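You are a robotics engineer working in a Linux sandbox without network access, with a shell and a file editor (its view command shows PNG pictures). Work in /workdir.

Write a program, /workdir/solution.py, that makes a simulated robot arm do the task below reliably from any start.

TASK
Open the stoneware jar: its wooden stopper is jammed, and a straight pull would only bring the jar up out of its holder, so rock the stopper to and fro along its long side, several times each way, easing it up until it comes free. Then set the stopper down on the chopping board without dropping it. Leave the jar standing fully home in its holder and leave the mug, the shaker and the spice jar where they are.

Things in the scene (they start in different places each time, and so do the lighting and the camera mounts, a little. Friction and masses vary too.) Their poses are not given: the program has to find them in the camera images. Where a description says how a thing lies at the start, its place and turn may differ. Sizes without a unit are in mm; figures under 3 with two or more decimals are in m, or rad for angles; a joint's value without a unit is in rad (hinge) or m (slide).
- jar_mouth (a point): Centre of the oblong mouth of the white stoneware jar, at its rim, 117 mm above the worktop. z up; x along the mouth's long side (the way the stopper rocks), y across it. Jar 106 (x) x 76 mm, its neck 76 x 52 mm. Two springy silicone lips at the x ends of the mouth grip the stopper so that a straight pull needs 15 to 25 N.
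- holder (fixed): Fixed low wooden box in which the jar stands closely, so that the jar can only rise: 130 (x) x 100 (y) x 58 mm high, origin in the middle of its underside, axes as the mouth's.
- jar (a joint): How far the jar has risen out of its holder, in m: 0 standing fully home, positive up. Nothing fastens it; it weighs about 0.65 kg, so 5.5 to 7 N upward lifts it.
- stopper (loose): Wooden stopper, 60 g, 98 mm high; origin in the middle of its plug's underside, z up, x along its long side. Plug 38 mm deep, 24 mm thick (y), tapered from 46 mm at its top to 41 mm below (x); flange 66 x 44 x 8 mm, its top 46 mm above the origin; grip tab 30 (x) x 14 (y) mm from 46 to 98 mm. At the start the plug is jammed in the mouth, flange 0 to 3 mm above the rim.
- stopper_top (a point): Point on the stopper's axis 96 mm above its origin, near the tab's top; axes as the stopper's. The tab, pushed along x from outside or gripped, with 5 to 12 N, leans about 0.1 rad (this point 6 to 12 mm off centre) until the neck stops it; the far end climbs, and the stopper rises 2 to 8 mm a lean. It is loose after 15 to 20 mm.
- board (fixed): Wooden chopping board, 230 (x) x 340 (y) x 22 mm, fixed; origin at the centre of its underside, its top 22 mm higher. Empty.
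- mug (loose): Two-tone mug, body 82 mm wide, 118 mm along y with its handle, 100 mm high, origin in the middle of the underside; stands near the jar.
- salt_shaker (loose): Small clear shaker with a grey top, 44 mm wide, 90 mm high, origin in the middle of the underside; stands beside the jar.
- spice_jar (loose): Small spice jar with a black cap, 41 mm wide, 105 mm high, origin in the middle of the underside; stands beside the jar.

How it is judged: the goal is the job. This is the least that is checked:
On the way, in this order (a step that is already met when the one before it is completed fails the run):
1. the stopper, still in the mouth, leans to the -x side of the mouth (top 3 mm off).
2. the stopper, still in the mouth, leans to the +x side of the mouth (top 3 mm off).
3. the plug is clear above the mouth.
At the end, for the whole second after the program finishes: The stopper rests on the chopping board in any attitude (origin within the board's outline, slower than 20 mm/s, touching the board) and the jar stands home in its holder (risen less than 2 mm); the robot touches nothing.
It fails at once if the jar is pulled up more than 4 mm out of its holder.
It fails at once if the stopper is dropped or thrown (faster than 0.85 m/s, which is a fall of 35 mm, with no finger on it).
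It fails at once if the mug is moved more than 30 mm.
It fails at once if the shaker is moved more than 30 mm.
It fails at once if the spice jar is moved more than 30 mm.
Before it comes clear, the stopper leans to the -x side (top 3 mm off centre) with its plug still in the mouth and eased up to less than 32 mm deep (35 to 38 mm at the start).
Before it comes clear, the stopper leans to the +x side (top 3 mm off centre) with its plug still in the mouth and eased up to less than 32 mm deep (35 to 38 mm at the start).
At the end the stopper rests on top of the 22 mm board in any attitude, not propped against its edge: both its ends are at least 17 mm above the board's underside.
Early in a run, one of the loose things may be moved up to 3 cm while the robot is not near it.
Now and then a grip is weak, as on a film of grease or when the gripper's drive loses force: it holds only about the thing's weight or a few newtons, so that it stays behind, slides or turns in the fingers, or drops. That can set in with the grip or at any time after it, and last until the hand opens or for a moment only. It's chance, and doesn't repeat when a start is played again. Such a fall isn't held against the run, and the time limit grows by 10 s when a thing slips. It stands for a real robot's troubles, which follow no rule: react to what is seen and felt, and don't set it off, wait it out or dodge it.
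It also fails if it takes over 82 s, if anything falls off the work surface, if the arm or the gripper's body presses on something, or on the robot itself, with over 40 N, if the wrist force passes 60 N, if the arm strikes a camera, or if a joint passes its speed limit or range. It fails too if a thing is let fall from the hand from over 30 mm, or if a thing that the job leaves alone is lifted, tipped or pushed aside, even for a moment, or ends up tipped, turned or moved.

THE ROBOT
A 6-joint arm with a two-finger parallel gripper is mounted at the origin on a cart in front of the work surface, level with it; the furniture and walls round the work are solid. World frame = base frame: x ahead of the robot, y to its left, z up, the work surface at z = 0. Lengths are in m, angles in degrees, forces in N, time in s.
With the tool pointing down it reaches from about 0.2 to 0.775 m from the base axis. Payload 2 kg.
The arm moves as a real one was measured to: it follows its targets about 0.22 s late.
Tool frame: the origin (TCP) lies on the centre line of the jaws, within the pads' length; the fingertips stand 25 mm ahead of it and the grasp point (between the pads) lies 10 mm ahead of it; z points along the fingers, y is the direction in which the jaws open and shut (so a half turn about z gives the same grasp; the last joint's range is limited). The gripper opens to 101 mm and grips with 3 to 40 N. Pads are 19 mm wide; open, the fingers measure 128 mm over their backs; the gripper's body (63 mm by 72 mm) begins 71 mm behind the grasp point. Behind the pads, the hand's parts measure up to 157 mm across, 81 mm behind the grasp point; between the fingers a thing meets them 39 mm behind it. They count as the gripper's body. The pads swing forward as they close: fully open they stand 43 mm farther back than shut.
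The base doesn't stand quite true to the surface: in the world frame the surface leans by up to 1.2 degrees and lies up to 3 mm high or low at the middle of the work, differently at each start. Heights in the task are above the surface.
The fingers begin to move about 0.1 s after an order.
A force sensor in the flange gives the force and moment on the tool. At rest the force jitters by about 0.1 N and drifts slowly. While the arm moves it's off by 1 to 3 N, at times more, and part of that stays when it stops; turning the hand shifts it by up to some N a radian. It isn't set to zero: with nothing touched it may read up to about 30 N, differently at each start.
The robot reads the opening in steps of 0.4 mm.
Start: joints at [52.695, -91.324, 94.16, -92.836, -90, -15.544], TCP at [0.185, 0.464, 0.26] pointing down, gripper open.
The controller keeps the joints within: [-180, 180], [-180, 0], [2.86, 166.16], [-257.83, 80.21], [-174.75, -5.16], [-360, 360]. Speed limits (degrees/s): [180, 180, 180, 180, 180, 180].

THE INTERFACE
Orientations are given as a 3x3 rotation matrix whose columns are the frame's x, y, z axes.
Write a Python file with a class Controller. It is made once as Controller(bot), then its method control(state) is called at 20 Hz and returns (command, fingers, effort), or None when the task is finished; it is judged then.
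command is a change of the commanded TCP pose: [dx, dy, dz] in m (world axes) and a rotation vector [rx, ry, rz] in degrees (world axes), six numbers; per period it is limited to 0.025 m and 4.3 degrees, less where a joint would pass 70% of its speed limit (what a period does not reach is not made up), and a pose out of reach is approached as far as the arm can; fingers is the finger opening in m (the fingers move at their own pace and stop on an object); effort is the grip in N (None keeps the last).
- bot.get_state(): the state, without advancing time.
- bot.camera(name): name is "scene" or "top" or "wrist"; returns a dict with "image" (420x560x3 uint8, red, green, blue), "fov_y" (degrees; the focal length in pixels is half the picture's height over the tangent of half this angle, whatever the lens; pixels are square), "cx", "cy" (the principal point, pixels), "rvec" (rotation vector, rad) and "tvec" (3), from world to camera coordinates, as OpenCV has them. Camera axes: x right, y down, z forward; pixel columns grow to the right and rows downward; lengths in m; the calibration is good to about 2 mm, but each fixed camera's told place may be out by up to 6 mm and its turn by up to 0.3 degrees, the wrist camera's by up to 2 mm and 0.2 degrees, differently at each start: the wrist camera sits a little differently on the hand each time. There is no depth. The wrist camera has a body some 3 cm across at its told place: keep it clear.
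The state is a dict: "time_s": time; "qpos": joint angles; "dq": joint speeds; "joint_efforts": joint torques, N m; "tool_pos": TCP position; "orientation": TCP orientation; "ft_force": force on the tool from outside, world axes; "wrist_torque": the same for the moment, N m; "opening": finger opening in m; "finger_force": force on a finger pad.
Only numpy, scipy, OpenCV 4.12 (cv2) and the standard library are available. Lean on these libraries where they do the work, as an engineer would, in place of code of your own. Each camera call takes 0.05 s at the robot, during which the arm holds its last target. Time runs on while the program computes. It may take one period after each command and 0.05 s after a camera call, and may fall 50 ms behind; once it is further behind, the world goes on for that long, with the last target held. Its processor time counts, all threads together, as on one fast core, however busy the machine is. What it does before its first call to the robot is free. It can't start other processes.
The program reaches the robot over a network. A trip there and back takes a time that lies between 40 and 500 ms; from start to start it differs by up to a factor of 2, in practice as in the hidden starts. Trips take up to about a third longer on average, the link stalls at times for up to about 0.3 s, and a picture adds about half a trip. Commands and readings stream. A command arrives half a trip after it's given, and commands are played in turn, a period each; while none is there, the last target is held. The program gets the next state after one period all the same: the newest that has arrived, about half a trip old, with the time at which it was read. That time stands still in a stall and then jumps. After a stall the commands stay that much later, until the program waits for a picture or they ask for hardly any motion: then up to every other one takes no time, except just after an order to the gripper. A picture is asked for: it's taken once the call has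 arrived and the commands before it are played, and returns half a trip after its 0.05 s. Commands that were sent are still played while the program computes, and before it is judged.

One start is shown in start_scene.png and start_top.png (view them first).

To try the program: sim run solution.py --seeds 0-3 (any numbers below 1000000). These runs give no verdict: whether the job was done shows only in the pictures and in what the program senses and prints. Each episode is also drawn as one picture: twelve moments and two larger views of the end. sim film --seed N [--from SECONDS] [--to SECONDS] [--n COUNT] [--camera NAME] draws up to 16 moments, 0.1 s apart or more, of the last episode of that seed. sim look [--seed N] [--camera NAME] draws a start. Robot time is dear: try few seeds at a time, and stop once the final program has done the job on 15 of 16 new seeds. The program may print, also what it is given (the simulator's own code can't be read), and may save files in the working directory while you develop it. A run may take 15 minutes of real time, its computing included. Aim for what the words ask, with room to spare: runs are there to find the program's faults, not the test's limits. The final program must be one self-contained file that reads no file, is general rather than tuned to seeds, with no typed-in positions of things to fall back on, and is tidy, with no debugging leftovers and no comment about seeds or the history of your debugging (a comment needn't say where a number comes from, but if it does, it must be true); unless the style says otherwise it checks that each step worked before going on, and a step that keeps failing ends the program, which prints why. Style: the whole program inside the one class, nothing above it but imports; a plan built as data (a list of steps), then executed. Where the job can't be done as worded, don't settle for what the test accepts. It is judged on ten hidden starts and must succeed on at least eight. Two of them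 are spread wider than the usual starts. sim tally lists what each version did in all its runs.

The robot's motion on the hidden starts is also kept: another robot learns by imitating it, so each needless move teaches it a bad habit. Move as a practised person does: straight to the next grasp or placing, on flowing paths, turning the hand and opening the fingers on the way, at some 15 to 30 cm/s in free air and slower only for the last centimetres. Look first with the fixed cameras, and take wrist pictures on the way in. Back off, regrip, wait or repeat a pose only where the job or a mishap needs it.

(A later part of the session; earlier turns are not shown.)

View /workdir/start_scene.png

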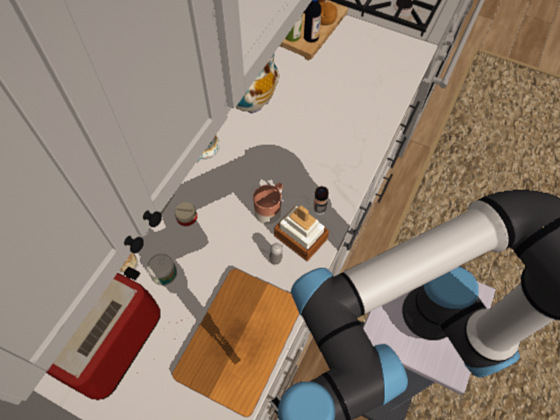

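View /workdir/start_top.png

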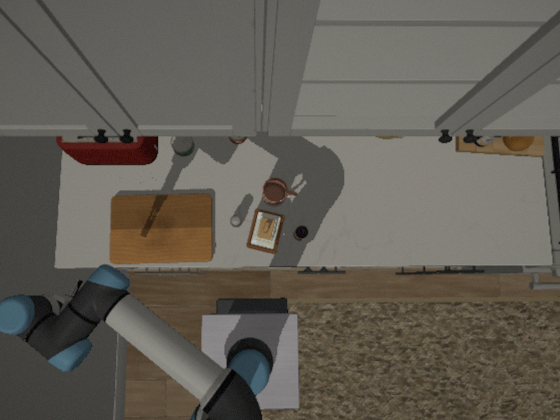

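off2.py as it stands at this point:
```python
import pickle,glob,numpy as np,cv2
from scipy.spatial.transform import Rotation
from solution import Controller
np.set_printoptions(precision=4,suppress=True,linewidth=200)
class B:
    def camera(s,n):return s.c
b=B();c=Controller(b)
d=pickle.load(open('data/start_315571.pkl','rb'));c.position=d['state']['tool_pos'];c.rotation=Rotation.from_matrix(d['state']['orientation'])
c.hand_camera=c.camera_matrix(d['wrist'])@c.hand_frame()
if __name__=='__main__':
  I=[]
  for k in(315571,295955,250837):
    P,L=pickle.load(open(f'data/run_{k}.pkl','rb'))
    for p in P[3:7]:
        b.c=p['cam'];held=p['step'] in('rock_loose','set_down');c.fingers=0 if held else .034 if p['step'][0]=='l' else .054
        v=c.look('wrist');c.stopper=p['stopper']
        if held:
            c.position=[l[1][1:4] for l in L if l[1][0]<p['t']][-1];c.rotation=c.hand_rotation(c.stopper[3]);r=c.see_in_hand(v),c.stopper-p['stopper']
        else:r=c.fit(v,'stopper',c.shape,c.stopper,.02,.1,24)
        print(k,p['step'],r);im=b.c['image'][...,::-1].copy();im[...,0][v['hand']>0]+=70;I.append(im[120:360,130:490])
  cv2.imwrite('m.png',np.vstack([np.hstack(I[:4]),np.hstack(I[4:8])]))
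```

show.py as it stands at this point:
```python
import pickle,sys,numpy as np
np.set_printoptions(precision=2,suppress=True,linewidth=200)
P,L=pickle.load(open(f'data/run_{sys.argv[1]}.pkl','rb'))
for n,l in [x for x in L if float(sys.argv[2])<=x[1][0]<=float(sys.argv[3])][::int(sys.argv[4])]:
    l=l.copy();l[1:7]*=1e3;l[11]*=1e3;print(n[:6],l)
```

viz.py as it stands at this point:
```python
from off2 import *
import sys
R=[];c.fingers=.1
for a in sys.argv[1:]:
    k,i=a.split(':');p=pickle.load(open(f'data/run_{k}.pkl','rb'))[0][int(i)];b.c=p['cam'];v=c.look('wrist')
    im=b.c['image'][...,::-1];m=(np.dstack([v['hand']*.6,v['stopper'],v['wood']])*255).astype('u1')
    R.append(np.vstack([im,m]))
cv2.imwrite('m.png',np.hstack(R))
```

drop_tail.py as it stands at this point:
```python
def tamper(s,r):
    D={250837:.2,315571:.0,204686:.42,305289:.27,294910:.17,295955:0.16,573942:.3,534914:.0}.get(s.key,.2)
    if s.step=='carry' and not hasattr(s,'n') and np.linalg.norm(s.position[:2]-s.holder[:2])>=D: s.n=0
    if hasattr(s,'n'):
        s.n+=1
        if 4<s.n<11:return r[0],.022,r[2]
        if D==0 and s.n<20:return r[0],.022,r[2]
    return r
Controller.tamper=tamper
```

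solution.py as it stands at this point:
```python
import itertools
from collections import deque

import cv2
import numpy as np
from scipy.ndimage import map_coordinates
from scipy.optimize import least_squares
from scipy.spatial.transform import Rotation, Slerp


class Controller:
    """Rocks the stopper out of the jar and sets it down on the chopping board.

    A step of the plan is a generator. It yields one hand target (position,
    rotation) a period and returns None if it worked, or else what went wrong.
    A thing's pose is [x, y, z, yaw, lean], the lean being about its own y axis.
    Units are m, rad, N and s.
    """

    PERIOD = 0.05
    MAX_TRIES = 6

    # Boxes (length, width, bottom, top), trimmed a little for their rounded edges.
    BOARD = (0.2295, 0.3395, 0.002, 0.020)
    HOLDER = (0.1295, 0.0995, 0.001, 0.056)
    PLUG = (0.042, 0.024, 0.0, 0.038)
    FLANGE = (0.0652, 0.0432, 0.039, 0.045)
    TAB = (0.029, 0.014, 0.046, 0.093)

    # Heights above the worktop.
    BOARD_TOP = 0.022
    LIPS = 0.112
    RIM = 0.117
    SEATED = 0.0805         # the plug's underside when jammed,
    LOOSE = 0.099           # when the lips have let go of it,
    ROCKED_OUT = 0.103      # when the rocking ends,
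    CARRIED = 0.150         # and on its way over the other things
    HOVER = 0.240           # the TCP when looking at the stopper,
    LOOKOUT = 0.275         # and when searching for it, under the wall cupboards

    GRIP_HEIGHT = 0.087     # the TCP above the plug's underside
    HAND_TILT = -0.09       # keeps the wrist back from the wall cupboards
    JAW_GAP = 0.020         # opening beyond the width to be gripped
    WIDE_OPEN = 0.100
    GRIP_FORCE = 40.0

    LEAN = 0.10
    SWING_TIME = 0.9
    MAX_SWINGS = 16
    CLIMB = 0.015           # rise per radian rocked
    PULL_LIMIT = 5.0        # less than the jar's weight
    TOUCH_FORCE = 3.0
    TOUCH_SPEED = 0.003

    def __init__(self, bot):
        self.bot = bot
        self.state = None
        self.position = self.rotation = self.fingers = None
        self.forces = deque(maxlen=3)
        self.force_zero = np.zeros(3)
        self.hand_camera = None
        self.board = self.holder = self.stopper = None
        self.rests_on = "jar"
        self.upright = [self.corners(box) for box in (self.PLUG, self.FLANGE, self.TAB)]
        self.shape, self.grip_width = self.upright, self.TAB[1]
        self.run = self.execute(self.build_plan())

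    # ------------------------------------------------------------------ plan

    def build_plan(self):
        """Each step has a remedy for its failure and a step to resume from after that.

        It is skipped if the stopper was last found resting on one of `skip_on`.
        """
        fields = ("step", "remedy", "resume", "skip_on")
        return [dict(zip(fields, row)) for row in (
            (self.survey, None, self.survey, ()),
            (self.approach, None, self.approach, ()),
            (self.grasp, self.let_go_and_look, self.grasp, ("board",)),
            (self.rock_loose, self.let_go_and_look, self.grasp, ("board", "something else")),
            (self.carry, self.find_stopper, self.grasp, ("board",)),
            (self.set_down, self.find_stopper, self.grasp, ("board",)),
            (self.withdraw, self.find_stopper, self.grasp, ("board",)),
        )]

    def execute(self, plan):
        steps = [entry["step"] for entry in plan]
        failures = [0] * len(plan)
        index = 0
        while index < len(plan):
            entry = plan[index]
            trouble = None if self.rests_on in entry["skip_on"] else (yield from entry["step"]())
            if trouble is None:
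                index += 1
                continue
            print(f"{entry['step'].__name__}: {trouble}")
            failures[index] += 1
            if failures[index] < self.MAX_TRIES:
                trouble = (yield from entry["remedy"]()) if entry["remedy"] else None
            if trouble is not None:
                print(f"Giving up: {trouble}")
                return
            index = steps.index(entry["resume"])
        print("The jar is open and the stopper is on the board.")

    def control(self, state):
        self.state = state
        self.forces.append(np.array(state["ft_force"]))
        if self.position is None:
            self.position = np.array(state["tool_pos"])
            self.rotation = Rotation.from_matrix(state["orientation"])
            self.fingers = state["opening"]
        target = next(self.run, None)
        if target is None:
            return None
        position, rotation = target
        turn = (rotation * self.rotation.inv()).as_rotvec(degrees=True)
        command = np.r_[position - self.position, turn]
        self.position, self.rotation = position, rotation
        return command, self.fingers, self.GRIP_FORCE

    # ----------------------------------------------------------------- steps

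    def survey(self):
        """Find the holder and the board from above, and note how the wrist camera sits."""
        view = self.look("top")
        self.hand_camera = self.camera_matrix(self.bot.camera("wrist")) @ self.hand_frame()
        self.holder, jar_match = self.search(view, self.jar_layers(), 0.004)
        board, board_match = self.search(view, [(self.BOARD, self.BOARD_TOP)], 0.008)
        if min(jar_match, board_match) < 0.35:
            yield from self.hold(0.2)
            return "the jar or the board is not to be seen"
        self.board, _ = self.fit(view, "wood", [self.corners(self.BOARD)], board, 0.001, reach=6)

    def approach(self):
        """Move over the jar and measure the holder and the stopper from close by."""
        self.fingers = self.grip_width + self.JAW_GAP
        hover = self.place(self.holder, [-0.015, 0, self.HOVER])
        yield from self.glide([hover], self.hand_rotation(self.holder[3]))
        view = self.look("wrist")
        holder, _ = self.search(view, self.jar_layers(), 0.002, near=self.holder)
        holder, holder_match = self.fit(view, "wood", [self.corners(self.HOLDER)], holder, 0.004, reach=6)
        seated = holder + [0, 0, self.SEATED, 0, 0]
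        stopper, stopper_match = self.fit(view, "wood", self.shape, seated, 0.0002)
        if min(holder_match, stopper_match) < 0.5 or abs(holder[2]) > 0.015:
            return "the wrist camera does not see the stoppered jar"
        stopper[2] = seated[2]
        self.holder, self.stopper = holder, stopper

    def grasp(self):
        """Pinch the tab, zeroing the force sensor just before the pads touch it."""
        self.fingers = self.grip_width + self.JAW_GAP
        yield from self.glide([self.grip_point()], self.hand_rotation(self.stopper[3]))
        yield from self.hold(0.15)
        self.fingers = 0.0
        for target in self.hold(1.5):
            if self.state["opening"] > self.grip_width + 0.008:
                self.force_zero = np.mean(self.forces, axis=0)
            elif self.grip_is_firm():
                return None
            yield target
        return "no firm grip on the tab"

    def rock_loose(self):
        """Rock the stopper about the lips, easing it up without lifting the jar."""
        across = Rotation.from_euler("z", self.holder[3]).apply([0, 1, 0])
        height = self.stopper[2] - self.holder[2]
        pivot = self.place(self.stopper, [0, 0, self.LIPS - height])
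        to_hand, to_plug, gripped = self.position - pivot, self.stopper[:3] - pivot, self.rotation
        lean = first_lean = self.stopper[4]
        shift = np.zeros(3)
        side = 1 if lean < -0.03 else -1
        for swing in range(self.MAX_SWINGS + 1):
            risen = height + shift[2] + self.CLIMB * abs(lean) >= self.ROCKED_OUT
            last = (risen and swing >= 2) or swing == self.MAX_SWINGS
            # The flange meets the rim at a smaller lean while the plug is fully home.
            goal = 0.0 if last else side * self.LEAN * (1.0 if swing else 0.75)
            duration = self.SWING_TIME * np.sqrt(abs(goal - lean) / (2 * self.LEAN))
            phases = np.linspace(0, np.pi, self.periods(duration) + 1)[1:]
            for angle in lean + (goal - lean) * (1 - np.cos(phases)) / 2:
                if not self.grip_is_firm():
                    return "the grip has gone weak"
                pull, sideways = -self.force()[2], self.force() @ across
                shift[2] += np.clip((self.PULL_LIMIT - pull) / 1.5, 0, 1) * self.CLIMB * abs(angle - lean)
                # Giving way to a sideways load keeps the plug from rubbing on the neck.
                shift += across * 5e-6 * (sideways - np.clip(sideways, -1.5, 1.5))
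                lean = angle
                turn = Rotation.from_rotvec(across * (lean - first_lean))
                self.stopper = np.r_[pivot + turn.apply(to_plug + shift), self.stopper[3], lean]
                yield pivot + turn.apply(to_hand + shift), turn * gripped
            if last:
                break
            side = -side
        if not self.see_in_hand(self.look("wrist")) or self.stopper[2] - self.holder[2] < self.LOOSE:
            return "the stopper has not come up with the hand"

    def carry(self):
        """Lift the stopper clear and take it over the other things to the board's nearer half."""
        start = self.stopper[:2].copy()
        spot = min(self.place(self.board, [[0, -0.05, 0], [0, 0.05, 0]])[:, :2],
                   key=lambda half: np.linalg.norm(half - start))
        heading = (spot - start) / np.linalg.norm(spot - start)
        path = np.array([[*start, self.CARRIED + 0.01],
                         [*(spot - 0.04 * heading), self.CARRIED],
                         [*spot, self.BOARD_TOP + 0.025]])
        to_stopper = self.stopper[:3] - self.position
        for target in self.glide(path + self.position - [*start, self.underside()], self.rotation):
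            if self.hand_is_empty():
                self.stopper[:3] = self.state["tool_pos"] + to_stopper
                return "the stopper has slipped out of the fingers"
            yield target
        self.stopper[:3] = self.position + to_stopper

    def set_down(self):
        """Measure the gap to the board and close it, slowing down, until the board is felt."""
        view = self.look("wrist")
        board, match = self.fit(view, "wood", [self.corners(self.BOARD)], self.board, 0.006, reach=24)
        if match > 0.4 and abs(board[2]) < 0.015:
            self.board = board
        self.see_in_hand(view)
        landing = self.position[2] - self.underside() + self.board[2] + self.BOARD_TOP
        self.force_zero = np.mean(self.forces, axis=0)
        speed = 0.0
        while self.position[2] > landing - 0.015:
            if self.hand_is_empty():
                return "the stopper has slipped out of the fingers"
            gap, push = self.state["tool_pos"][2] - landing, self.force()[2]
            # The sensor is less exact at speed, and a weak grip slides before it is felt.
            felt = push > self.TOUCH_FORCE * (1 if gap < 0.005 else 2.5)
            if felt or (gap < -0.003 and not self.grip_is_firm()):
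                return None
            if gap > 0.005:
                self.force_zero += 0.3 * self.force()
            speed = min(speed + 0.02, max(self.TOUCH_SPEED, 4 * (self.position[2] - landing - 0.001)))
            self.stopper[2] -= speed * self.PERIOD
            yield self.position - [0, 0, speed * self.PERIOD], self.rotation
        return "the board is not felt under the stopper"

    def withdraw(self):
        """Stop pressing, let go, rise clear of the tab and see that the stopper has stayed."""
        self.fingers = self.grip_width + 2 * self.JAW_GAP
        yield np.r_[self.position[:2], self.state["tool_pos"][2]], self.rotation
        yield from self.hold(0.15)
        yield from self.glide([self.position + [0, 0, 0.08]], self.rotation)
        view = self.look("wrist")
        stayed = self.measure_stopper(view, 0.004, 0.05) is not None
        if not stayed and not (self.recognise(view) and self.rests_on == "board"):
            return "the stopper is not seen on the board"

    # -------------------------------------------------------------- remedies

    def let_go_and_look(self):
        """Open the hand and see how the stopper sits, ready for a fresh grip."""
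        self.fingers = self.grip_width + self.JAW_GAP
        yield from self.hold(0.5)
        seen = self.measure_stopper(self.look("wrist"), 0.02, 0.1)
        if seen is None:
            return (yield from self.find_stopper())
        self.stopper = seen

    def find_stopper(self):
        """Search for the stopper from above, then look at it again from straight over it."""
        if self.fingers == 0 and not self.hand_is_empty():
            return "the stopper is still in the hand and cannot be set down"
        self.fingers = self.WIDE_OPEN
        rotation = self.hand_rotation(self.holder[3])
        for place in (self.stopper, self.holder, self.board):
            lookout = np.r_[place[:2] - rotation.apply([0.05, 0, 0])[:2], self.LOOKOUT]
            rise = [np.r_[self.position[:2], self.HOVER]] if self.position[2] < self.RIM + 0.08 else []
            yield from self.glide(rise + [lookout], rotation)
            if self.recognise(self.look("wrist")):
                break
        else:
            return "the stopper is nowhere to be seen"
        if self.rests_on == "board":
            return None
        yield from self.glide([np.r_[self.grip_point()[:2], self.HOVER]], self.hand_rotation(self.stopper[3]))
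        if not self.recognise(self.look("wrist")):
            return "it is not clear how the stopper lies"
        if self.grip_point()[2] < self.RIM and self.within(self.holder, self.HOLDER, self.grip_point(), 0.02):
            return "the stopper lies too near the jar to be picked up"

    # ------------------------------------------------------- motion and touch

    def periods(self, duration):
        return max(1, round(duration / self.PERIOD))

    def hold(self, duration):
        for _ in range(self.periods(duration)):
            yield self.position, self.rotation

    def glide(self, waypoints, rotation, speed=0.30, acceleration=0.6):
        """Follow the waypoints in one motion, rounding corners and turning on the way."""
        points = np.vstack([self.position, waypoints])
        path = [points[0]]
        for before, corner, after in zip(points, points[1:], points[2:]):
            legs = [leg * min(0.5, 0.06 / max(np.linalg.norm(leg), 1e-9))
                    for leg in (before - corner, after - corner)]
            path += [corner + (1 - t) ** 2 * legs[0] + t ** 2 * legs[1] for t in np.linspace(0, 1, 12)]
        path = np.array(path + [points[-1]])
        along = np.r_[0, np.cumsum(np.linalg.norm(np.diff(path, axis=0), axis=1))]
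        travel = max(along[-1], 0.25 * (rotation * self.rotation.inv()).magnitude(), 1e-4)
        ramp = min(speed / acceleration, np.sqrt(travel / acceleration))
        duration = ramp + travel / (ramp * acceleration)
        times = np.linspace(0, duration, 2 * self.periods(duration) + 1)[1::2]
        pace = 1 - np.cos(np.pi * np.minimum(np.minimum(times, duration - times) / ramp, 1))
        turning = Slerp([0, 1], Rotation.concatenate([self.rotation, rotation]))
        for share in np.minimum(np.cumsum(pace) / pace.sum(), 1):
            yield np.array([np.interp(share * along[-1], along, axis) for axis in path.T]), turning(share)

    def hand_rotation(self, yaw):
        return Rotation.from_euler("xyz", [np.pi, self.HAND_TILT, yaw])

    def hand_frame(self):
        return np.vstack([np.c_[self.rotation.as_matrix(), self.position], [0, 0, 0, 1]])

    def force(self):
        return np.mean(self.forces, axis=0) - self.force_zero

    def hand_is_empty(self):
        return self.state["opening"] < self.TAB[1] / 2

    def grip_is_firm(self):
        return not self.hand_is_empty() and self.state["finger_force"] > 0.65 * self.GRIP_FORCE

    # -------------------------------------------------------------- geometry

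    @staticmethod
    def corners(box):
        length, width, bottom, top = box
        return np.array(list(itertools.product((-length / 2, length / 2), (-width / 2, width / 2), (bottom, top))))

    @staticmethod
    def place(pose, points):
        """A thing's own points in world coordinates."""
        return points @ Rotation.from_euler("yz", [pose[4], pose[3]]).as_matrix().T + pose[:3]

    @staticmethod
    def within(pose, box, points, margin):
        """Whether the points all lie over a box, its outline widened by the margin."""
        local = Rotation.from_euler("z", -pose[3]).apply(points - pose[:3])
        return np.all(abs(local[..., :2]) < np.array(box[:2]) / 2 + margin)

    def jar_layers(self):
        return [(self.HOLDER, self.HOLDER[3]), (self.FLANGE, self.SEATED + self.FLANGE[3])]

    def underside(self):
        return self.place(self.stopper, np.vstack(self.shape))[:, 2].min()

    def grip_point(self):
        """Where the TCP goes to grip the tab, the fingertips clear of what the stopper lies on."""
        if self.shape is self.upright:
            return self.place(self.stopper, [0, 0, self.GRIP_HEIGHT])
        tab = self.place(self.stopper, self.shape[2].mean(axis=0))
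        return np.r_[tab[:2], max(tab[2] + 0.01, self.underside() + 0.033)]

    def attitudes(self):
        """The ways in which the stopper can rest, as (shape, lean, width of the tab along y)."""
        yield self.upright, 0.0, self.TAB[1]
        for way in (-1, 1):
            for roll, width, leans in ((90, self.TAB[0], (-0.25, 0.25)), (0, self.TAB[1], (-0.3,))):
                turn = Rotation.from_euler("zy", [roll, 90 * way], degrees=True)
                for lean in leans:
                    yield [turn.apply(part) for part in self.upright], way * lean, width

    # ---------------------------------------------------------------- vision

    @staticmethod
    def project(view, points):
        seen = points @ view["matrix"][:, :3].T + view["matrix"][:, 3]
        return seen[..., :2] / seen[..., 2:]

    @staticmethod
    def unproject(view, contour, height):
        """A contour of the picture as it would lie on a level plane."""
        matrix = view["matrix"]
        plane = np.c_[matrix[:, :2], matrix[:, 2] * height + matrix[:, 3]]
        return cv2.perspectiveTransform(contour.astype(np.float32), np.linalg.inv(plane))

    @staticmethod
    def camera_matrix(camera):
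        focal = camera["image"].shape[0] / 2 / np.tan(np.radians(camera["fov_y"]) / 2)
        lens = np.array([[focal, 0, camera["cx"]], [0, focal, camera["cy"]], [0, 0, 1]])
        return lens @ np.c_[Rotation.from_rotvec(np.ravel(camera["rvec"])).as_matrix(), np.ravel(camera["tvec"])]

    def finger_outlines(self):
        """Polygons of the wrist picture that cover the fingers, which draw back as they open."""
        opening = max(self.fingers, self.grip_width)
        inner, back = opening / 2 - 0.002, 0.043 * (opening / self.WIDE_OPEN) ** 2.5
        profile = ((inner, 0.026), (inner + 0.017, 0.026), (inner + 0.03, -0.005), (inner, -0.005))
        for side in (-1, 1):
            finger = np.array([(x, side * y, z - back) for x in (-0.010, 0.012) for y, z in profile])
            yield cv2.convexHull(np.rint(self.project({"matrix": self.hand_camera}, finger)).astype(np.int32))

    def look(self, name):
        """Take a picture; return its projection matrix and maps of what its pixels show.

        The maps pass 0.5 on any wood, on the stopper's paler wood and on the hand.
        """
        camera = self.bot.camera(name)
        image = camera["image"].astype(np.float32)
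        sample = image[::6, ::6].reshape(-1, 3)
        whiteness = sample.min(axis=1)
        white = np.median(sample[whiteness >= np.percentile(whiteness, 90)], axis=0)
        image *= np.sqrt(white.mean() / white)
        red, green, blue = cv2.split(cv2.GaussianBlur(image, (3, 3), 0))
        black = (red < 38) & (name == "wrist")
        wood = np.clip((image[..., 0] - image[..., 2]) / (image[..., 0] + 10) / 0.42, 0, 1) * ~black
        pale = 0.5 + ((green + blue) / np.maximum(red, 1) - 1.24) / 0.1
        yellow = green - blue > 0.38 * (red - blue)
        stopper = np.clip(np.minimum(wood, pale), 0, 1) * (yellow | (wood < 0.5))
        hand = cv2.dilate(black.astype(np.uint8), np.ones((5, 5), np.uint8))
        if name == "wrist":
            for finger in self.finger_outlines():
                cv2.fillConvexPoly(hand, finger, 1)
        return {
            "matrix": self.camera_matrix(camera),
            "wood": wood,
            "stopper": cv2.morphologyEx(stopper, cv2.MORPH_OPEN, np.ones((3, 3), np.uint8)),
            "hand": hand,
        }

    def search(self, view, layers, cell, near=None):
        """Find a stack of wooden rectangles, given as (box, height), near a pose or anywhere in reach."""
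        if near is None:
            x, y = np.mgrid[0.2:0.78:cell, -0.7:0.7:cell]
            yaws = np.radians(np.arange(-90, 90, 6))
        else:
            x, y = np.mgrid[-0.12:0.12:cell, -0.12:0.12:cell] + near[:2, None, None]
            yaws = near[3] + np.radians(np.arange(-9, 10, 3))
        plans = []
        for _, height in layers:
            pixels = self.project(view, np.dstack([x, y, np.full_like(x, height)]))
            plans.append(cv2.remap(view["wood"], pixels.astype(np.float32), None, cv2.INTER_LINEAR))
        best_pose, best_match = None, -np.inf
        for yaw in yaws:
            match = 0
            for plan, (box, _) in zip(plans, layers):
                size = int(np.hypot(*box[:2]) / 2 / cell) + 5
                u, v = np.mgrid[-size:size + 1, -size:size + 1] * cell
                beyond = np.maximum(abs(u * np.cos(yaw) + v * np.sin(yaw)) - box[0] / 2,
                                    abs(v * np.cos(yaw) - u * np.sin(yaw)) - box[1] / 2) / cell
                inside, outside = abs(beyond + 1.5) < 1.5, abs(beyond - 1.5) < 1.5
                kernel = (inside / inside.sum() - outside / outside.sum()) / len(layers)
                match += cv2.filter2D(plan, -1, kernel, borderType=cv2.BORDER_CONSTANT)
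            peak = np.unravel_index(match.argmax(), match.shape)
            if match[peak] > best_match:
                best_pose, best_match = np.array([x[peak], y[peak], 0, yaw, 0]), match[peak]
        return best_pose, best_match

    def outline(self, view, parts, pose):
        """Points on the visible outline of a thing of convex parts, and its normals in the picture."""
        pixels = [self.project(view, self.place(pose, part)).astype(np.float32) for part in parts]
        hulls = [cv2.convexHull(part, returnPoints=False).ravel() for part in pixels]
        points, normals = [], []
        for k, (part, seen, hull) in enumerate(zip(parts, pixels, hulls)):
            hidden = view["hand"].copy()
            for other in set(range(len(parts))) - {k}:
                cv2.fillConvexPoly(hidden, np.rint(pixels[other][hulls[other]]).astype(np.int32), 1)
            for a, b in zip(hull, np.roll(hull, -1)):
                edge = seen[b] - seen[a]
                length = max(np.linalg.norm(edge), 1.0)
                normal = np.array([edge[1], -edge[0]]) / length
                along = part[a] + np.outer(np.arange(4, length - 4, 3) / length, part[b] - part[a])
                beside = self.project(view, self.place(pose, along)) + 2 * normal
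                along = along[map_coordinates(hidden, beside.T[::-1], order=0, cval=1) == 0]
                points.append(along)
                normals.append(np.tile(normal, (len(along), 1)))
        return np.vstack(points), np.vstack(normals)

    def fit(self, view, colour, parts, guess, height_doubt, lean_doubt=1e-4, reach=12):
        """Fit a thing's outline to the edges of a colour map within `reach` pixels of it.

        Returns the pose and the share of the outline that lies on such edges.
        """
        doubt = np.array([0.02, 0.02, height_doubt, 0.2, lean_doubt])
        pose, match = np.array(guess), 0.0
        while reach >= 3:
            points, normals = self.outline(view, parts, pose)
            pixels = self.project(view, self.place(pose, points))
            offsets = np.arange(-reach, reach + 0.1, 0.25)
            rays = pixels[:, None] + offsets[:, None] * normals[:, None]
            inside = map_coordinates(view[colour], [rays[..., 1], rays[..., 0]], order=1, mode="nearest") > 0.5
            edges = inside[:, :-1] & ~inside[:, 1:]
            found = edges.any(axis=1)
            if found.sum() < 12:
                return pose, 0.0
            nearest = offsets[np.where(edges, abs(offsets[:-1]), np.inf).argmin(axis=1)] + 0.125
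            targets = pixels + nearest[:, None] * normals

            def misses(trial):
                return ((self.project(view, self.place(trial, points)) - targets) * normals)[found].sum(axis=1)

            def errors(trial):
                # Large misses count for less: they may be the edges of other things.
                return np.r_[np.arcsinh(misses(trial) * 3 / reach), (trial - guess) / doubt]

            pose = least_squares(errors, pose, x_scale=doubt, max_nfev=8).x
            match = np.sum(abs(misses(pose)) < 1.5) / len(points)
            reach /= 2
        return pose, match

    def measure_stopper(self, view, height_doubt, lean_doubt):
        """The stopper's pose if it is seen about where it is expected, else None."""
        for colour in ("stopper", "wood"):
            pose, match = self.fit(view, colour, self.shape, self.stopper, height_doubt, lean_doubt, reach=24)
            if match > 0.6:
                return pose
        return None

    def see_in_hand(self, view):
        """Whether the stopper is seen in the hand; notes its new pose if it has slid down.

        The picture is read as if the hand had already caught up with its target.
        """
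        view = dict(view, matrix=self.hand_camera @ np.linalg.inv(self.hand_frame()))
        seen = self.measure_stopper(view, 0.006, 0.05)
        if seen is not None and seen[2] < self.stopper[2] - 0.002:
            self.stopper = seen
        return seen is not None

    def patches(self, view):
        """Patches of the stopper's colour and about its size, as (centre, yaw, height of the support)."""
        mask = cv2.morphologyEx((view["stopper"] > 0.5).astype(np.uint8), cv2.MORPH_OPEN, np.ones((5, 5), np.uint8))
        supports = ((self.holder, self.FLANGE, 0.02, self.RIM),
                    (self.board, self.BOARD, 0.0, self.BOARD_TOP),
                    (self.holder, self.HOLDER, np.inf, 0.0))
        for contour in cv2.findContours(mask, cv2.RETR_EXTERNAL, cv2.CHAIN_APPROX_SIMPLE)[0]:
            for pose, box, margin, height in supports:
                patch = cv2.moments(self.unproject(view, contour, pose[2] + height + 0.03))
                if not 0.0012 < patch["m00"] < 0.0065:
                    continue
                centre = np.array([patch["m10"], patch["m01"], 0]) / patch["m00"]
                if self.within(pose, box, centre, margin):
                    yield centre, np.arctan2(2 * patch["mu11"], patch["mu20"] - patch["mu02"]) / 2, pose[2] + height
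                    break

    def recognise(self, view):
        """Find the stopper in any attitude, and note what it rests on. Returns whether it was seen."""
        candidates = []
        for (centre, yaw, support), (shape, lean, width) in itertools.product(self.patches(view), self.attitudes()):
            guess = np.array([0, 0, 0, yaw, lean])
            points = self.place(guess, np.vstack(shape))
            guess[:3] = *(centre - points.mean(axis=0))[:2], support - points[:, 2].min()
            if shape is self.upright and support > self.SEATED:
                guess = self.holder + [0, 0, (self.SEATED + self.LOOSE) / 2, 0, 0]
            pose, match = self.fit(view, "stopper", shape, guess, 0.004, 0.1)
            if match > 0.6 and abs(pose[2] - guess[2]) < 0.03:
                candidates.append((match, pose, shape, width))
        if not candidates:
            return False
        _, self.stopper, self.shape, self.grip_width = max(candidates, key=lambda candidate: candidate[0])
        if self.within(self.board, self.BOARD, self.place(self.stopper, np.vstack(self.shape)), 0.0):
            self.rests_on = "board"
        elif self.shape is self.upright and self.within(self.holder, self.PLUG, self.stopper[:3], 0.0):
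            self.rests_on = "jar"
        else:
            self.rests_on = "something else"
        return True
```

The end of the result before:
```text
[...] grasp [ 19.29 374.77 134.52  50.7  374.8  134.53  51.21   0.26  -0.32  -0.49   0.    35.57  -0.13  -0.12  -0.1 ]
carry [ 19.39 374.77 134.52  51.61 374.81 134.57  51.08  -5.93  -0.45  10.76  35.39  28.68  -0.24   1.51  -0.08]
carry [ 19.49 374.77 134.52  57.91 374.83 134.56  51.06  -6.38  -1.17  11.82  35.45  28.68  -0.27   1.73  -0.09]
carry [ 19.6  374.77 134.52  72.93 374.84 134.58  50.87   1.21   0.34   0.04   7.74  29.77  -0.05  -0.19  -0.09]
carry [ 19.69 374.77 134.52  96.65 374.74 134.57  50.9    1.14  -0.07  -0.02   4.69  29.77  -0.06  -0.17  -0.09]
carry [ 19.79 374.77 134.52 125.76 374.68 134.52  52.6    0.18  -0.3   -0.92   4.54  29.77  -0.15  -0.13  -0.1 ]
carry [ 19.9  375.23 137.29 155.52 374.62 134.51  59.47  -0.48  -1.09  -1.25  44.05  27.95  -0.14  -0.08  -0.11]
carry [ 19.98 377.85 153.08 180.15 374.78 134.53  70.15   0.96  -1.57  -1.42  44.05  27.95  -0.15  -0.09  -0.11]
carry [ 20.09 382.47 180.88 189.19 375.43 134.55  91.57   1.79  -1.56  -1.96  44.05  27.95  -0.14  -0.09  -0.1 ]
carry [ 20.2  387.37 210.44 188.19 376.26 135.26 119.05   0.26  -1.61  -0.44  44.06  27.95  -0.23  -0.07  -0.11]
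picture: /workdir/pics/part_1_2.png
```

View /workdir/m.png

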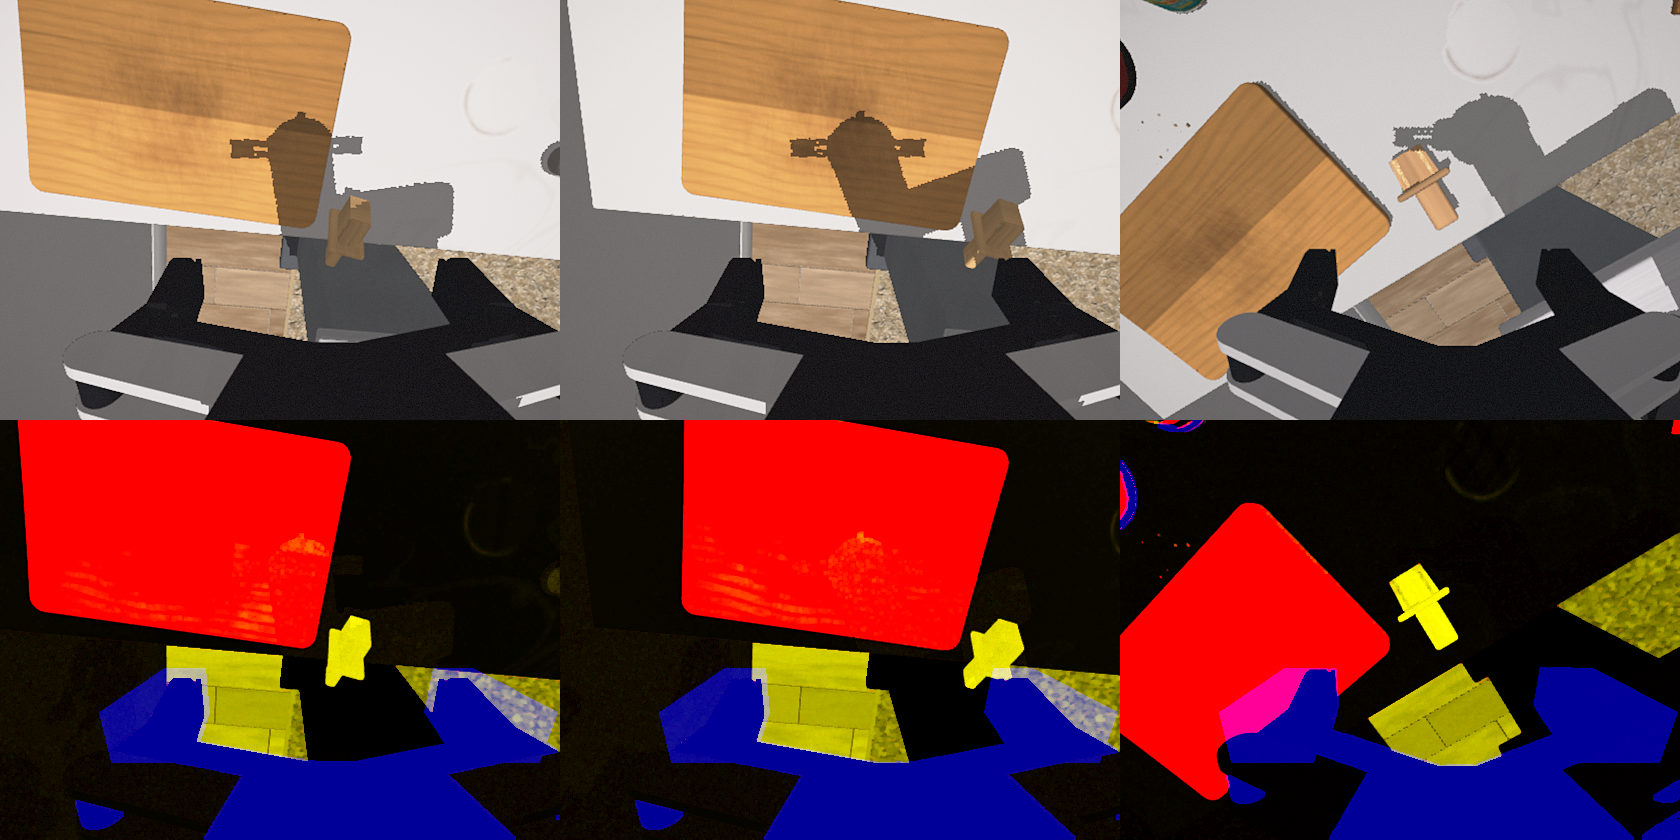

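```bash
cd /workdir; python3 - <<'E'
s=open('solution.py').read()
def R(a,b):
    global s
    assert s.count(a)==1,a
    s=s.replace(a,b)
R("    GRIP_FORCE = 40.0\n","    FIRM_GRIP = 40.0\n    LIGHT_GRIP = 14.0       # lets the tab slide if the board is met early\n")
R("        self.forces = deque","        self.effort = self.FIRM_GRIP\n        self.forces = deque")
R("return command, self.fingers, self.GRIP_FORCE","return command, self.fingers, self.effort")
R("0.65 * self.GRIP_FORCE","0.65 * self.effort")
R("        self.fingers = 0.0\n","        self.fingers, self.effort = 0.0, self.FIRM_GRIP\n")
R("        speed = 0.0\n","        if self.grip_is_firm():\n            self.effort = self.LIGHT_GRIP\n        speed = 0.0\n")
a=s.index("    def patches(");b=s.index("        if not candidates:")
s=s[:a]+'''    def patches(self, view):
        """Patches of the stopper's colour and about its size, as (mask, centre, height of the support)."""
        coloured = (view["stopper"] > 0.5).astype(np.uint8)
        supports = ((self.holder, self.FLANGE, 0.02, self.RIM),
                    (self.board, self.BOARD, 0.0, self.BOARD_TOP),
                    ((self.holder + self.board) / 2, self.BOARD, np.inf, 0.0))
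        for contour in cv2.findContours(coloured, cv2.RETR_EXTERNAL, cv2.CHAIN_APPROX_SIMPLE)[0]:
            for pose, box, margin, height in supports:
                moments = cv2.moments(self.unproject(view, contour, pose[2] + height + 0.03))
                if not 0.0012 < moments["m00"] < 0.0065:
                    continue
                centre = np.array([moments["m10"], moments["m01"], 0]) / moments["m00"]
                if self.within(pose, box, centre, margin):
                    yield cv2.fillPoly(np.zeros_like(coloured), [contour], 1), centre, pose[2] + height
                    break

    def overlap(self, view, patch, shape, pose):
        """Intersection over union of a patch and the stopper's silhouette, leaving out the hand."""
        silhouette = np.zeros_like(patch)
        for part in shape:
            pixels = np.rint(self.project(view, self.place(pose, part))).astype(np.int32)
            cv2.fillConvexPoly(silhouette, cv2.convexHull(pixels), 1)
        clear = 1 - view["hand"]
        return cv2.countNonZero(silhouette & patch & clear) / (cv2.countNonZero((silhouette | patch) & clear) + 1)

    def guesses(self, centre, support):
        """Ways in which the stopper may rest at a place, as (shape, pose, width of the tab along y)."""
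        if support > self.SEATED:
            yield self.upright, self.holder + [0, 0, (self.SEATED + self.LOOSE) / 2, 0, 0], self.TAB[1]
        for (shape, lean, width), yaw in itertools.product(self.attitudes(), np.radians(np.arange(-90, 90, 15))):
            pose = np.array([0, 0, 0, yaw, lean])
            points = self.place(pose, np.vstack(shape))
            pose[:3] = *(centre - points.mean(axis=0))[:2], support - points[:, 2].min()
            yield shape, pose, width

    def recognise(self, view):
        """Find the stopper in any attitude, and note what it rests on. Returns whether it was seen."""
        candidates = []
        for patch, centre, support in self.patches(view):
            guesses = sorted(self.guesses(centre, support), key=lambda guess: self.overlap(view, patch, *guess[:2]))
            for shape, guess, width in guesses[-8:]:
                pose, match = self.fit(view, "stopper", shape, guess, 0.004, 0.1)
                overlap = self.overlap(view, patch, shape, pose)
                if match > 0.6 and overlap > 0.75:
                    candidates.append((match + overlap, pose, shape, width))
'''+s[b:]
open('solution.py','w').write(s)
E
cat > off3.py <<'E'
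from off2 import *
import time
for k in(305289,250837,315571):
    P,L=pickle.load(open(f'data/run_{k}.pkl','rb'))
    for p in P:
        if p['step'] not in('find_stopper','withdraw'):continue
        c.fingers=.1 if p['step'][0]=='f' else .06;b.c=p['cam'];v=c.look('wrist');c.holder,c.board=p['holder'],p['board'];t=time.time()
        print(k,p['step'],c.recognise(v),c.stopper,c.rests_on,c.shape is c.upright,c.grip_width,c.grip_point(),round(c.underside(),4),round(time.time()-t,2))
E
python3 off3.py; python3 show.py 315571 5.3 12.8 2 | awk '{$1=$1};1' | tr -d '[]' | awk '{print $2,$5,$8,$9,$11,$12}' | paste - - - 
```

```text
5.31 168.78 169.27 -0.96 2.62 34.47	5.39 168.95 169.22 -0.73 4.42 34.74	5.51 169.21 169.17 -0.75 5.27 34.91
5.61 169.48 169.17 -1.05 5.53 34.93	5.7 169.66 169.19 -0.76 4.68 34.94	5.82 169.73 169.23 0.08 2.19 34.53
5.91 169.84 169.29 -0.18 2.11 34.56	6.02 170.15 169.41 0.8 -0.2 34.66	6.12 170.59 169.62 0.83 -0.46 34.69
6.22 171.08 169.82 -0.38 1.62 34.91	6.32 171.52 169.88 -0.4 -1.59 34.48	6.39 171.86 169.98 -0.54 -2.42 34.48
6.51 171.95 170.11 1.23 -5.02 35.07	6.61 171.95 170.62 -0.34 -3.36 35.44	6.72 172. 171.19 -1.45 0.72 35.82
6.82 172.24 171.72 -1.4 1.58 36.16	6.92 172.67 172.01 -1.35 0.13 35.82	7. 173.21 172.15 -0.57 3.5 36.2
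7.12 173.76 172.3 -2.05 3.47 36.32	7.22 174.24 172.38 -0.39 0.5 35.78	7.32 174.6 172.41 0.57 -3.28 35.1
7.42 174.83 172.75 0.91 -3.81 35.22	7.51 174.94 173.21 1.29 -1.19 35.43	7.61 174.98 173.78 0.87 -0.96 35.79
7.72 175.23 174.31 1.39 0.58 35.75	7.8 175.67 174.61 0.61 2.3 35.93	7.92 176.21 174.92 -0.37 0.94 35.97
8.02 176.76 175.09 1.07 1.13 35.97	8.11 177.24 175.17 0.98 -1.53 35.49	8.22 177.53 175.24 0.43 -6.95 34.92
8.3 177.48 175.62 -1.28 -2.11 35.35	8.42 177.59 176.33 -1.37 1.45 35.98	8.51 177.64 176.96 -1.89 4. 36.39
8.61 177.88 177.33 -2.17 3.36 36.27	8.72 178.33 177.55 -1.79 3.95 36.38	8.82 178.87 177.81 -0.6 2.54 36.02
8.92 179.43 177.81 -2.04 2.09 35.96	9.01 179.9 177.9 -0.11 -1.16 35.56	9.12 180.25 177.96 1.64 -5.14 34.86
9.19 180.37 178.28 2.65 -2.84 35.19	9.32 180.48 178.95 1.98 -1.7 35.54	9.42 180.52 179.54 1.75 -1.1 35.69
9.51 180.78 179.96 1.52 0.82 35.85	9.61 181.22 180.31 1.05 1.64 35.89	9.71 181.77 180.54 1.4 1.77 36.01
9.81 182.33 180.72 -0.12 2.27 36.12	9.92 182.8 180.8 -0.95 -1.02 35.65	10.01 183.15 180.88 -1.26 -2.1 35.6
10.12 183.36 181.43 -1.47 1.39 35.99	10.22 183.46 181.98 0.57 -0.98 35.65	10.31 183.51 182.32 1.33 -1.28 35.56
10.42 183.76 182.73 0.52 -1.57 35.55	10.51 184.22 183.01 1.51 -0.84 35.62	10.61 184.77 183.25 1.28 -1.32 35.69
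10.71 185.33 183.41 0.51 -1.04 35.65	10.82 185.8 183.54 1.66 -3.12 35.28	10.92 186.14 183.88 1.3 -2.13 35.48
11.02 186.35 184.35 0.87 -1.05 35.6	11.11 186.45 184.82 0.15 -1.31 35.61	11.21 186.49 185.26 -0.21 -0.79 35.6
11.32 186.75 185.68 0.15 -0.94 35.59	11.41 187.21 185.97 0.05 -2.24 35.58	11.51 187.77 186.2 0.27 -2.13 35.58
11.62 188.33 186.37 -0.79 -2.29 35.58	11.72 188.8 186.56 -0.5 -2.06 35.58	11.81 189.14 186.82 -1.11 -2.18 35.58
11.91 189.34 187.32 -0.54 -1.26 35.58	12.02 189.43 187.83 1.14 -1.83 35.58	12.1 189.48 188.22 0.59 -2.53 35.56
12.22 189.72 188.69 0.45 -0.69 35.55	12.31 190.14 188.93 0.5 -0.8 35.54	12.42 190.59 189.19 -0.14 -0.24 35.54
12.52 190.99 189.33 -0.27 0.16 35.55	12.62 191.24 189.54 0.35 0.13 35.55	12.72 191.33 189.83 -0.79 -0.18 35.55
Traceback (most recent call last):
  File "/workdir/off3.py", line 8, in <module>
    print(k,p['step'],c.recognise(v),c.stopper,c.rests_on,c.shape is c.upright,c.grip_width,c.grip_point(),round(c.underside(),4),round(time.time()-t,2))
                                                                                            ~~~~~~~~~~~~^^
  File "/workdir/solution.py", line 357, in grip_point
    return self.place(self.stopper, [0, 0, self.GRIP_HEIGHT])
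           ~~~~~~~~~~^^^^^^^^^^^^^^^^^^^^^^^^^^^^^^^^^^^^^^^^
  File "/workdir/solution.py", line 340, in place
    return points @ Rotation.from_euler("yz", [pose[4], pose[3]]).as_matrix().T + pose[:3]
                                               ~~~~^^^
TypeError: 'NoneType' object is not subscriptable
```

```bash
cd /workdir; cat > t4.py <<'E'
from off2 import *
P,L=pickle.load(open('data/run_305289.pkl','rb'));p=P[4]
c.fingers=.1;b.c=p['cam'];v=c.look('wrist');c.holder,c.board=p['holder'],p['board'];I=[]
for patch,centre,sup in c.patches(v):
    print(centre,sup)
    G=sorted(c.guesses(centre,sup),key=lambda g:c.overlap(v,patch,*g[:2]))
    for sh,g,w in G[-8:]:
        pose,m=c.fit(v,'stopper',sh,g,.004,.1);print(g,w,sh is c.upright,round(c.overlap(v,patch,sh,g),2),pose,round(m,2),c.overlap(v,patch,sh,pose))
cv2.imwrite('m.png',np.hstack([cv2.resize(P[i]['cam']['image'][170:290,x:x+120,::-1],None,fx=5,fy=5,interpolation=2) for i,x in((4,290),(6,370))]))
E
python3 t4.py
```

View /workdir/m.png

```text
[ 0.2798 -0.082   0.    ] -0.0020820234487943378
[ 0.2907 -0.1227  0.0095 -1.309   0.25  ] 0.029 False 0.6 [ 0.2911 -0.1143  0.0091 -1.233   0.3364] 0.64 0.6348484848484849
[ 0.2798 -0.082  -0.0021 -0.5236  0.    ] 0.014 True 0.6 [ 0.2773 -0.0946 -0.0025 -0.2559  0.0583] 0.69 0.5524981897175959
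[ 0.3009 -0.1185  0.0095 -1.0472  0.25  ] 0.029 False 0.6 [ 0.2916 -0.1139  0.0092 -1.2211  0.3494] 0.59 0.6266766020864382
[ 0.2689 -0.0412  0.03   -1.309   0.25  ] 0.029 False 0.61 [ 0.2663 -0.0385  0.03   -1.2752  0.311 ] 0.0 0.6001523229246002
[ 0.2587 -0.0455  0.03   -1.0472  0.25  ] 0.029 False 0.61 [ 0.2621 -0.0437  0.0296 -1.1687  0.2576] 0.38 0.6460843373493976
[ 0.2798 -0.082  -0.0021  0.2618  0.    ] 0.014 True 0.63 [ 0.2841 -0.0799 -0.0016  0.4529 -0.117 ] 0.44 0.6386430678466076
[ 0.2798 -0.082  -0.0021 -0.2618  0.    ] 0.014 True 0.64 [ 0.2816 -0.0784 -0.0046 -0.3656  0.062 ] 0.62 0.6726489590811199
[ 0.2798 -0.082  -0.0021  0.      0.    ] 0.014 True 0.66 [ 0.2832 -0.0796 -0.0002  0.2601 -0.0726] 0.54 0.6625091709464417
[0.3306 0.1534 0.    ] -0.0020820234487943378
[ 0.2885  0.1534  0.0095  0.     -0.25  ] 0.029 False 0.65 [ 0.2843  0.1508  0.0085 -0.0369 -0.3142] 0.34 0.6835320657428295
[ 0.3714  0.1425  0.0095 -0.2618  0.25  ] 0.029 False 0.66 [ 0.3713  0.1487  0.007  -0.1225  0.1104] 0.34 0.6553302812295618
[ 0.2891  0.1534  0.018   0.     -0.3   ] 0.014 False 0.66 [ 0.2952  0.1622  0.014  -0.1558 -0.5123] 0.49 0.8130204390613172
[ 0.2947  0.1742  0.018  -0.5236 -0.3   ] 0.014 False 0.66 [ 0.294   0.1619  0.0116 -0.1672 -0.5141] 0.56 0.8192632386799693
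[ 0.3306  0.1534 -0.0021 -0.2618  0.    ] 0.014 True 0.66 [0.3417 0.1591 0.0052 0.0292 0.0066] 0.54 0.8076772424598512
[ 0.3306  0.1534 -0.0021  0.2618  0.    ] 0.014 True 0.68 [ 0.3358  0.1573 -0.0012  0.0325  0.032 ] 0.59 0.8168336673346693
[ 0.3306  0.1534 -0.0021  0.      0.    ] 0.014 True 0.7 [0.3398 0.1581 0.0012 0.0438 0.0026] 0.57 0.8185096153846154
[ 0.2905  0.1642  0.018  -0.2618 -0.3   ] 0.014 False 0.73 [ 0.2945  0.162   0.0129 -0.162  -0.5076] 0.53 0.8210325047801147
```

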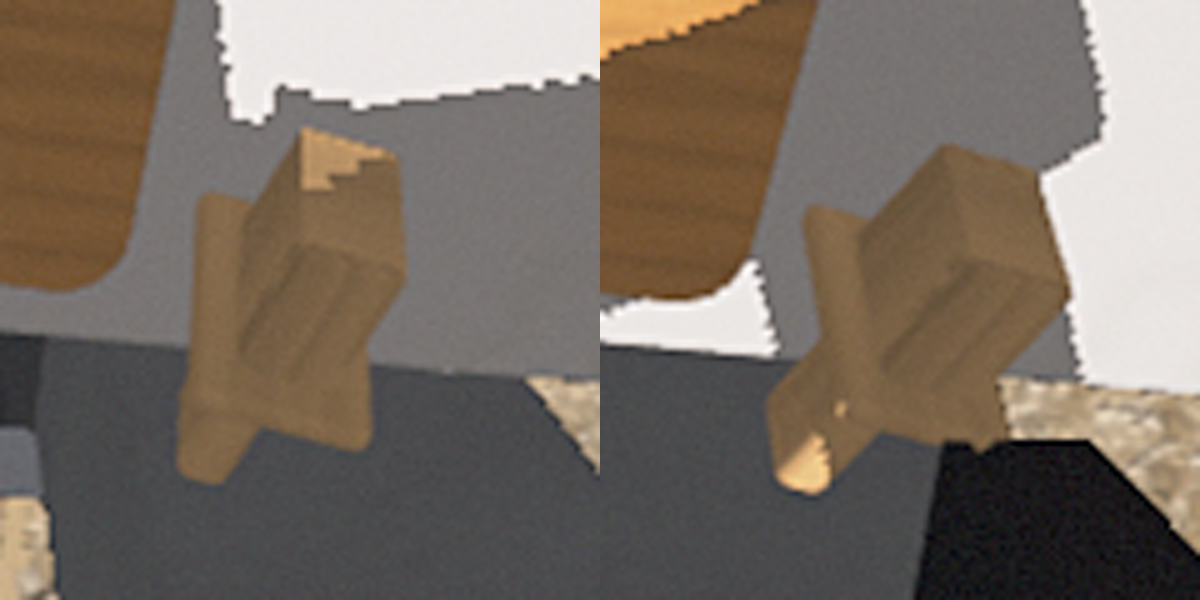

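```bash
cd /workdir; python3 - <<'E'
s=open('solution.py').read()
a=s.index("        for way in (-1, 1):");b=s.index("    # ---------------------------------------------------------------- vision")
s=s[:a]+'''        for (roll, width), pitch, lean in itertools.product(
                ((90, self.TAB[0]), (0, self.TAB[1])), (-90, 90), (-0.28, 0.28)):
            turn = Rotation.from_euler("zy", [roll, pitch], degrees=True)
            yield [turn.apply(part) for part in self.upright], lean, width

'''+s[b:]
s=s.replace("overlap > 0.75","overlap > 0.78")
open('solution.py','w').write(s)
E
python3 off3.py; sed -i 's/250837:.2,315571:.0/250837:.5,315571:.35/' drop_tail.py; cat solution.py dbg_tail.py drop_tail.py > drop.py; sim run drop.py --seeds 1-4 | grep -v 'search\|fit '
```

```text
305289 find_stopper True [ 0.3627  0.1466  0.0423 -0.2126 -0.5058] something else False 0.014 [0.3032 0.1594 0.0187] -0.0154 0.42
305289 find_stopper False [ 0.3627  0.1466  0.0423 -0.2126 -0.5058] something else False 0.014 [0.3032 0.1594 0.0187] -0.0154 0.21
305289 find_stopper False [ 0.3627  0.1466  0.0423 -0.2126 -0.5058] something else False 0.014 [0.3032 0.1594 0.0187] -0.0154 0.0
250837 find_stopper True [ 0.4421  0.1344  0.0201 -0.0118  0.2775] something else False 0.029 [0.3752 0.1352 0.0492] 0.0086 0.68
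250837 find_stopper True [ 0.4447  0.1338  0.039  -0.0111  0.0325] something else False 0.029 [0.3752 0.1345 0.0516] 0.0186 0.47
250837 withdraw True [ 0.4733  0.3294  0.0471 -0.0112  0.2697] board False 0.029 [0.4063 0.3301 0.0756] 0.0355 0.46
315571 find_stopper False [ 0.4733  0.3294  0.0471 -0.0112  0.2697] board False 0.029 [0.4063 0.3301 0.0756] 0.0355 0.22
315571 find_stopper True [ 0.4678 -0.2016  0.0945  0.5332  0.0143] jar True 0.014 [ 0.4689 -0.201   0.1815] 0.0942 0.46
315571 withdraw True [0.5118 0.2943 0.0182 0.5376 0.0115] board True 0.014 [0.5126 0.2949 0.1052] 0.0179 0.15
seed 1: ran (30.4 s, 0.6 s of it while the program computed)
  peaks (forces smoothed over 0.04 s; joint_speed as a share of its limit): {'wrist_N': 13.67, 'joint_speed': 0.3}
  printed:
    key 315571
    0.0 survey 
    3.6 approach 
    5.3 grasp 
    12.7 rock_loose F [-2.7 -2.8 -5.8] [2.8 1.4 5.6] ff 34.34 36.39
    15.5 carry F [-2.  -3.6 -4. ] [1.6 1.4 1.6] ff 0.00 35.50
    16.0 set_down F [-0.2  0.5 -0.1] [-0.2  0.5 -0.1] ff 0.00 0.00 gap at touch 26.9
    set_down: the stopper has slipped out of the fingers
    18.6 find_stopper 
    21.6 grasp 
    23.7 carry F [-5.5 -3.  -3.3] [ 2.2  4.7 12.1] ff 33.57 35.08
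    27.7 set_down F [-3.5 -1.4 -0.8] [1.1 0.9 4.2] ff 18.50 35.08 gap at touch -5.2
    28.6 withdraw F [-6.4 -1.3 -0.9] [ 1.1  0.8 10.5] ff 0.00 19.30
    The jar is open and the stopper is on the board.
seed 2: ran (19.64 s, 0.31 s of it while the program computed)
  peaks (forces smoothed over 0.04 s; joint_speed as a share of its limit): {'wrist_N': 7.67, 'joint_speed': 0.29}
  printed:
    key 204686
    0.0 survey 
    3.6 approach 
    5.3 grasp 
    12.7 rock_loose F [-3.8 -1.1 -3. ] [5.  4.5 7.1] ff 34.57 36.45
    15.5 carry F [-2.2 -1.4 -2.2] [2.  2.9 2.4] ff 35.35 35.37
    16.5 set_down F [-0.3 -1.4 -1.4] [1.1 0.3 1. ] ff 0.00 35.37 gap at touch 9.2
    set_down: the stopper has slipped out of the fingers
    17.6 find_stopper 
    The jar is open and the stopper is on the board.
seed 3: ran (22.97 s, 0.29 s of it while the program computed)
  peaks (forces smoothed over 0.04 s; joint_speed as a share of its limit): {'wrist_N': 7.47, 'joint_speed': 0.31}
  printed:
    key 305289
    0.0 survey 
    3.7 approach 
    5.6 grasp 
    5.8 rock_loose F [-1.   2.3  4.7] [-0.4  2.6  7.1] ff 34.45 34.52
    rock_loose: the grip has gone weak
    6.3 let_go_and_look 
    7.8 grasp 
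    15.1 rock_loose F [-3.3 -0.9 -5.7] [2.6 2.9 6.5] ff 34.13 36.50
    17.9 carry F [-1.6 -2.2 -2.5] [2.8 2.3 2. ] ff 0.00 35.53
    carry: the stopper has slipped out of the fingers
    21.1 find_stopper 
    Giving up: it is not clear how the stopper lies
seed 4: ran (27.94 s, 0.29 s of it while the program computed)
  peaks (forces smoothed over 0.04 s; joint_speed as a share of its limit): {'wrist_N': 15.04, 'joint_speed': 0.4}
  printed:
    key 294910
    0.0 survey 
    3.3 approach 
    5.1 grasp 
    12.5 rock_loose F [-4.  -1.3 -4.8] [2.2 2.2 9.9] ff 32.18 36.33
    14.8 carry F [-2.1 -2.5 -2.3] [1.7 2.3 3. ] ff 0.00 35.43
    carry: the stopper has slipped out of the fingers
    17.6 find_stopper 
    21.8 grasp 
    23.5 carry F [-2.  -2.7 -3.3] [2.1 1.9 7.4] ff 35.44 35.95
    25.2 set_down F [-0.9 -1.9 -1. ] [0.9 0.8 3.6] ff 16.00 35.78 gap at touch 1.7
    26.2 withdraw F [-5.8 -6.4 -0.4] [ 0.5 -0.  13.5] ff 0.00 18.11
    The jar is open and the stopper is on the board.
seed 1 drawn, picture: /workdir/pics/film_33_1.png
seed 2 drawn, picture: /workdir/pics/film_33_2.png
seed 3 drawn, picture: /workdir/pics/film_33_3.png
seed 4 drawn, picture: /workdir/pics/film_33_4.png
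4 run
```

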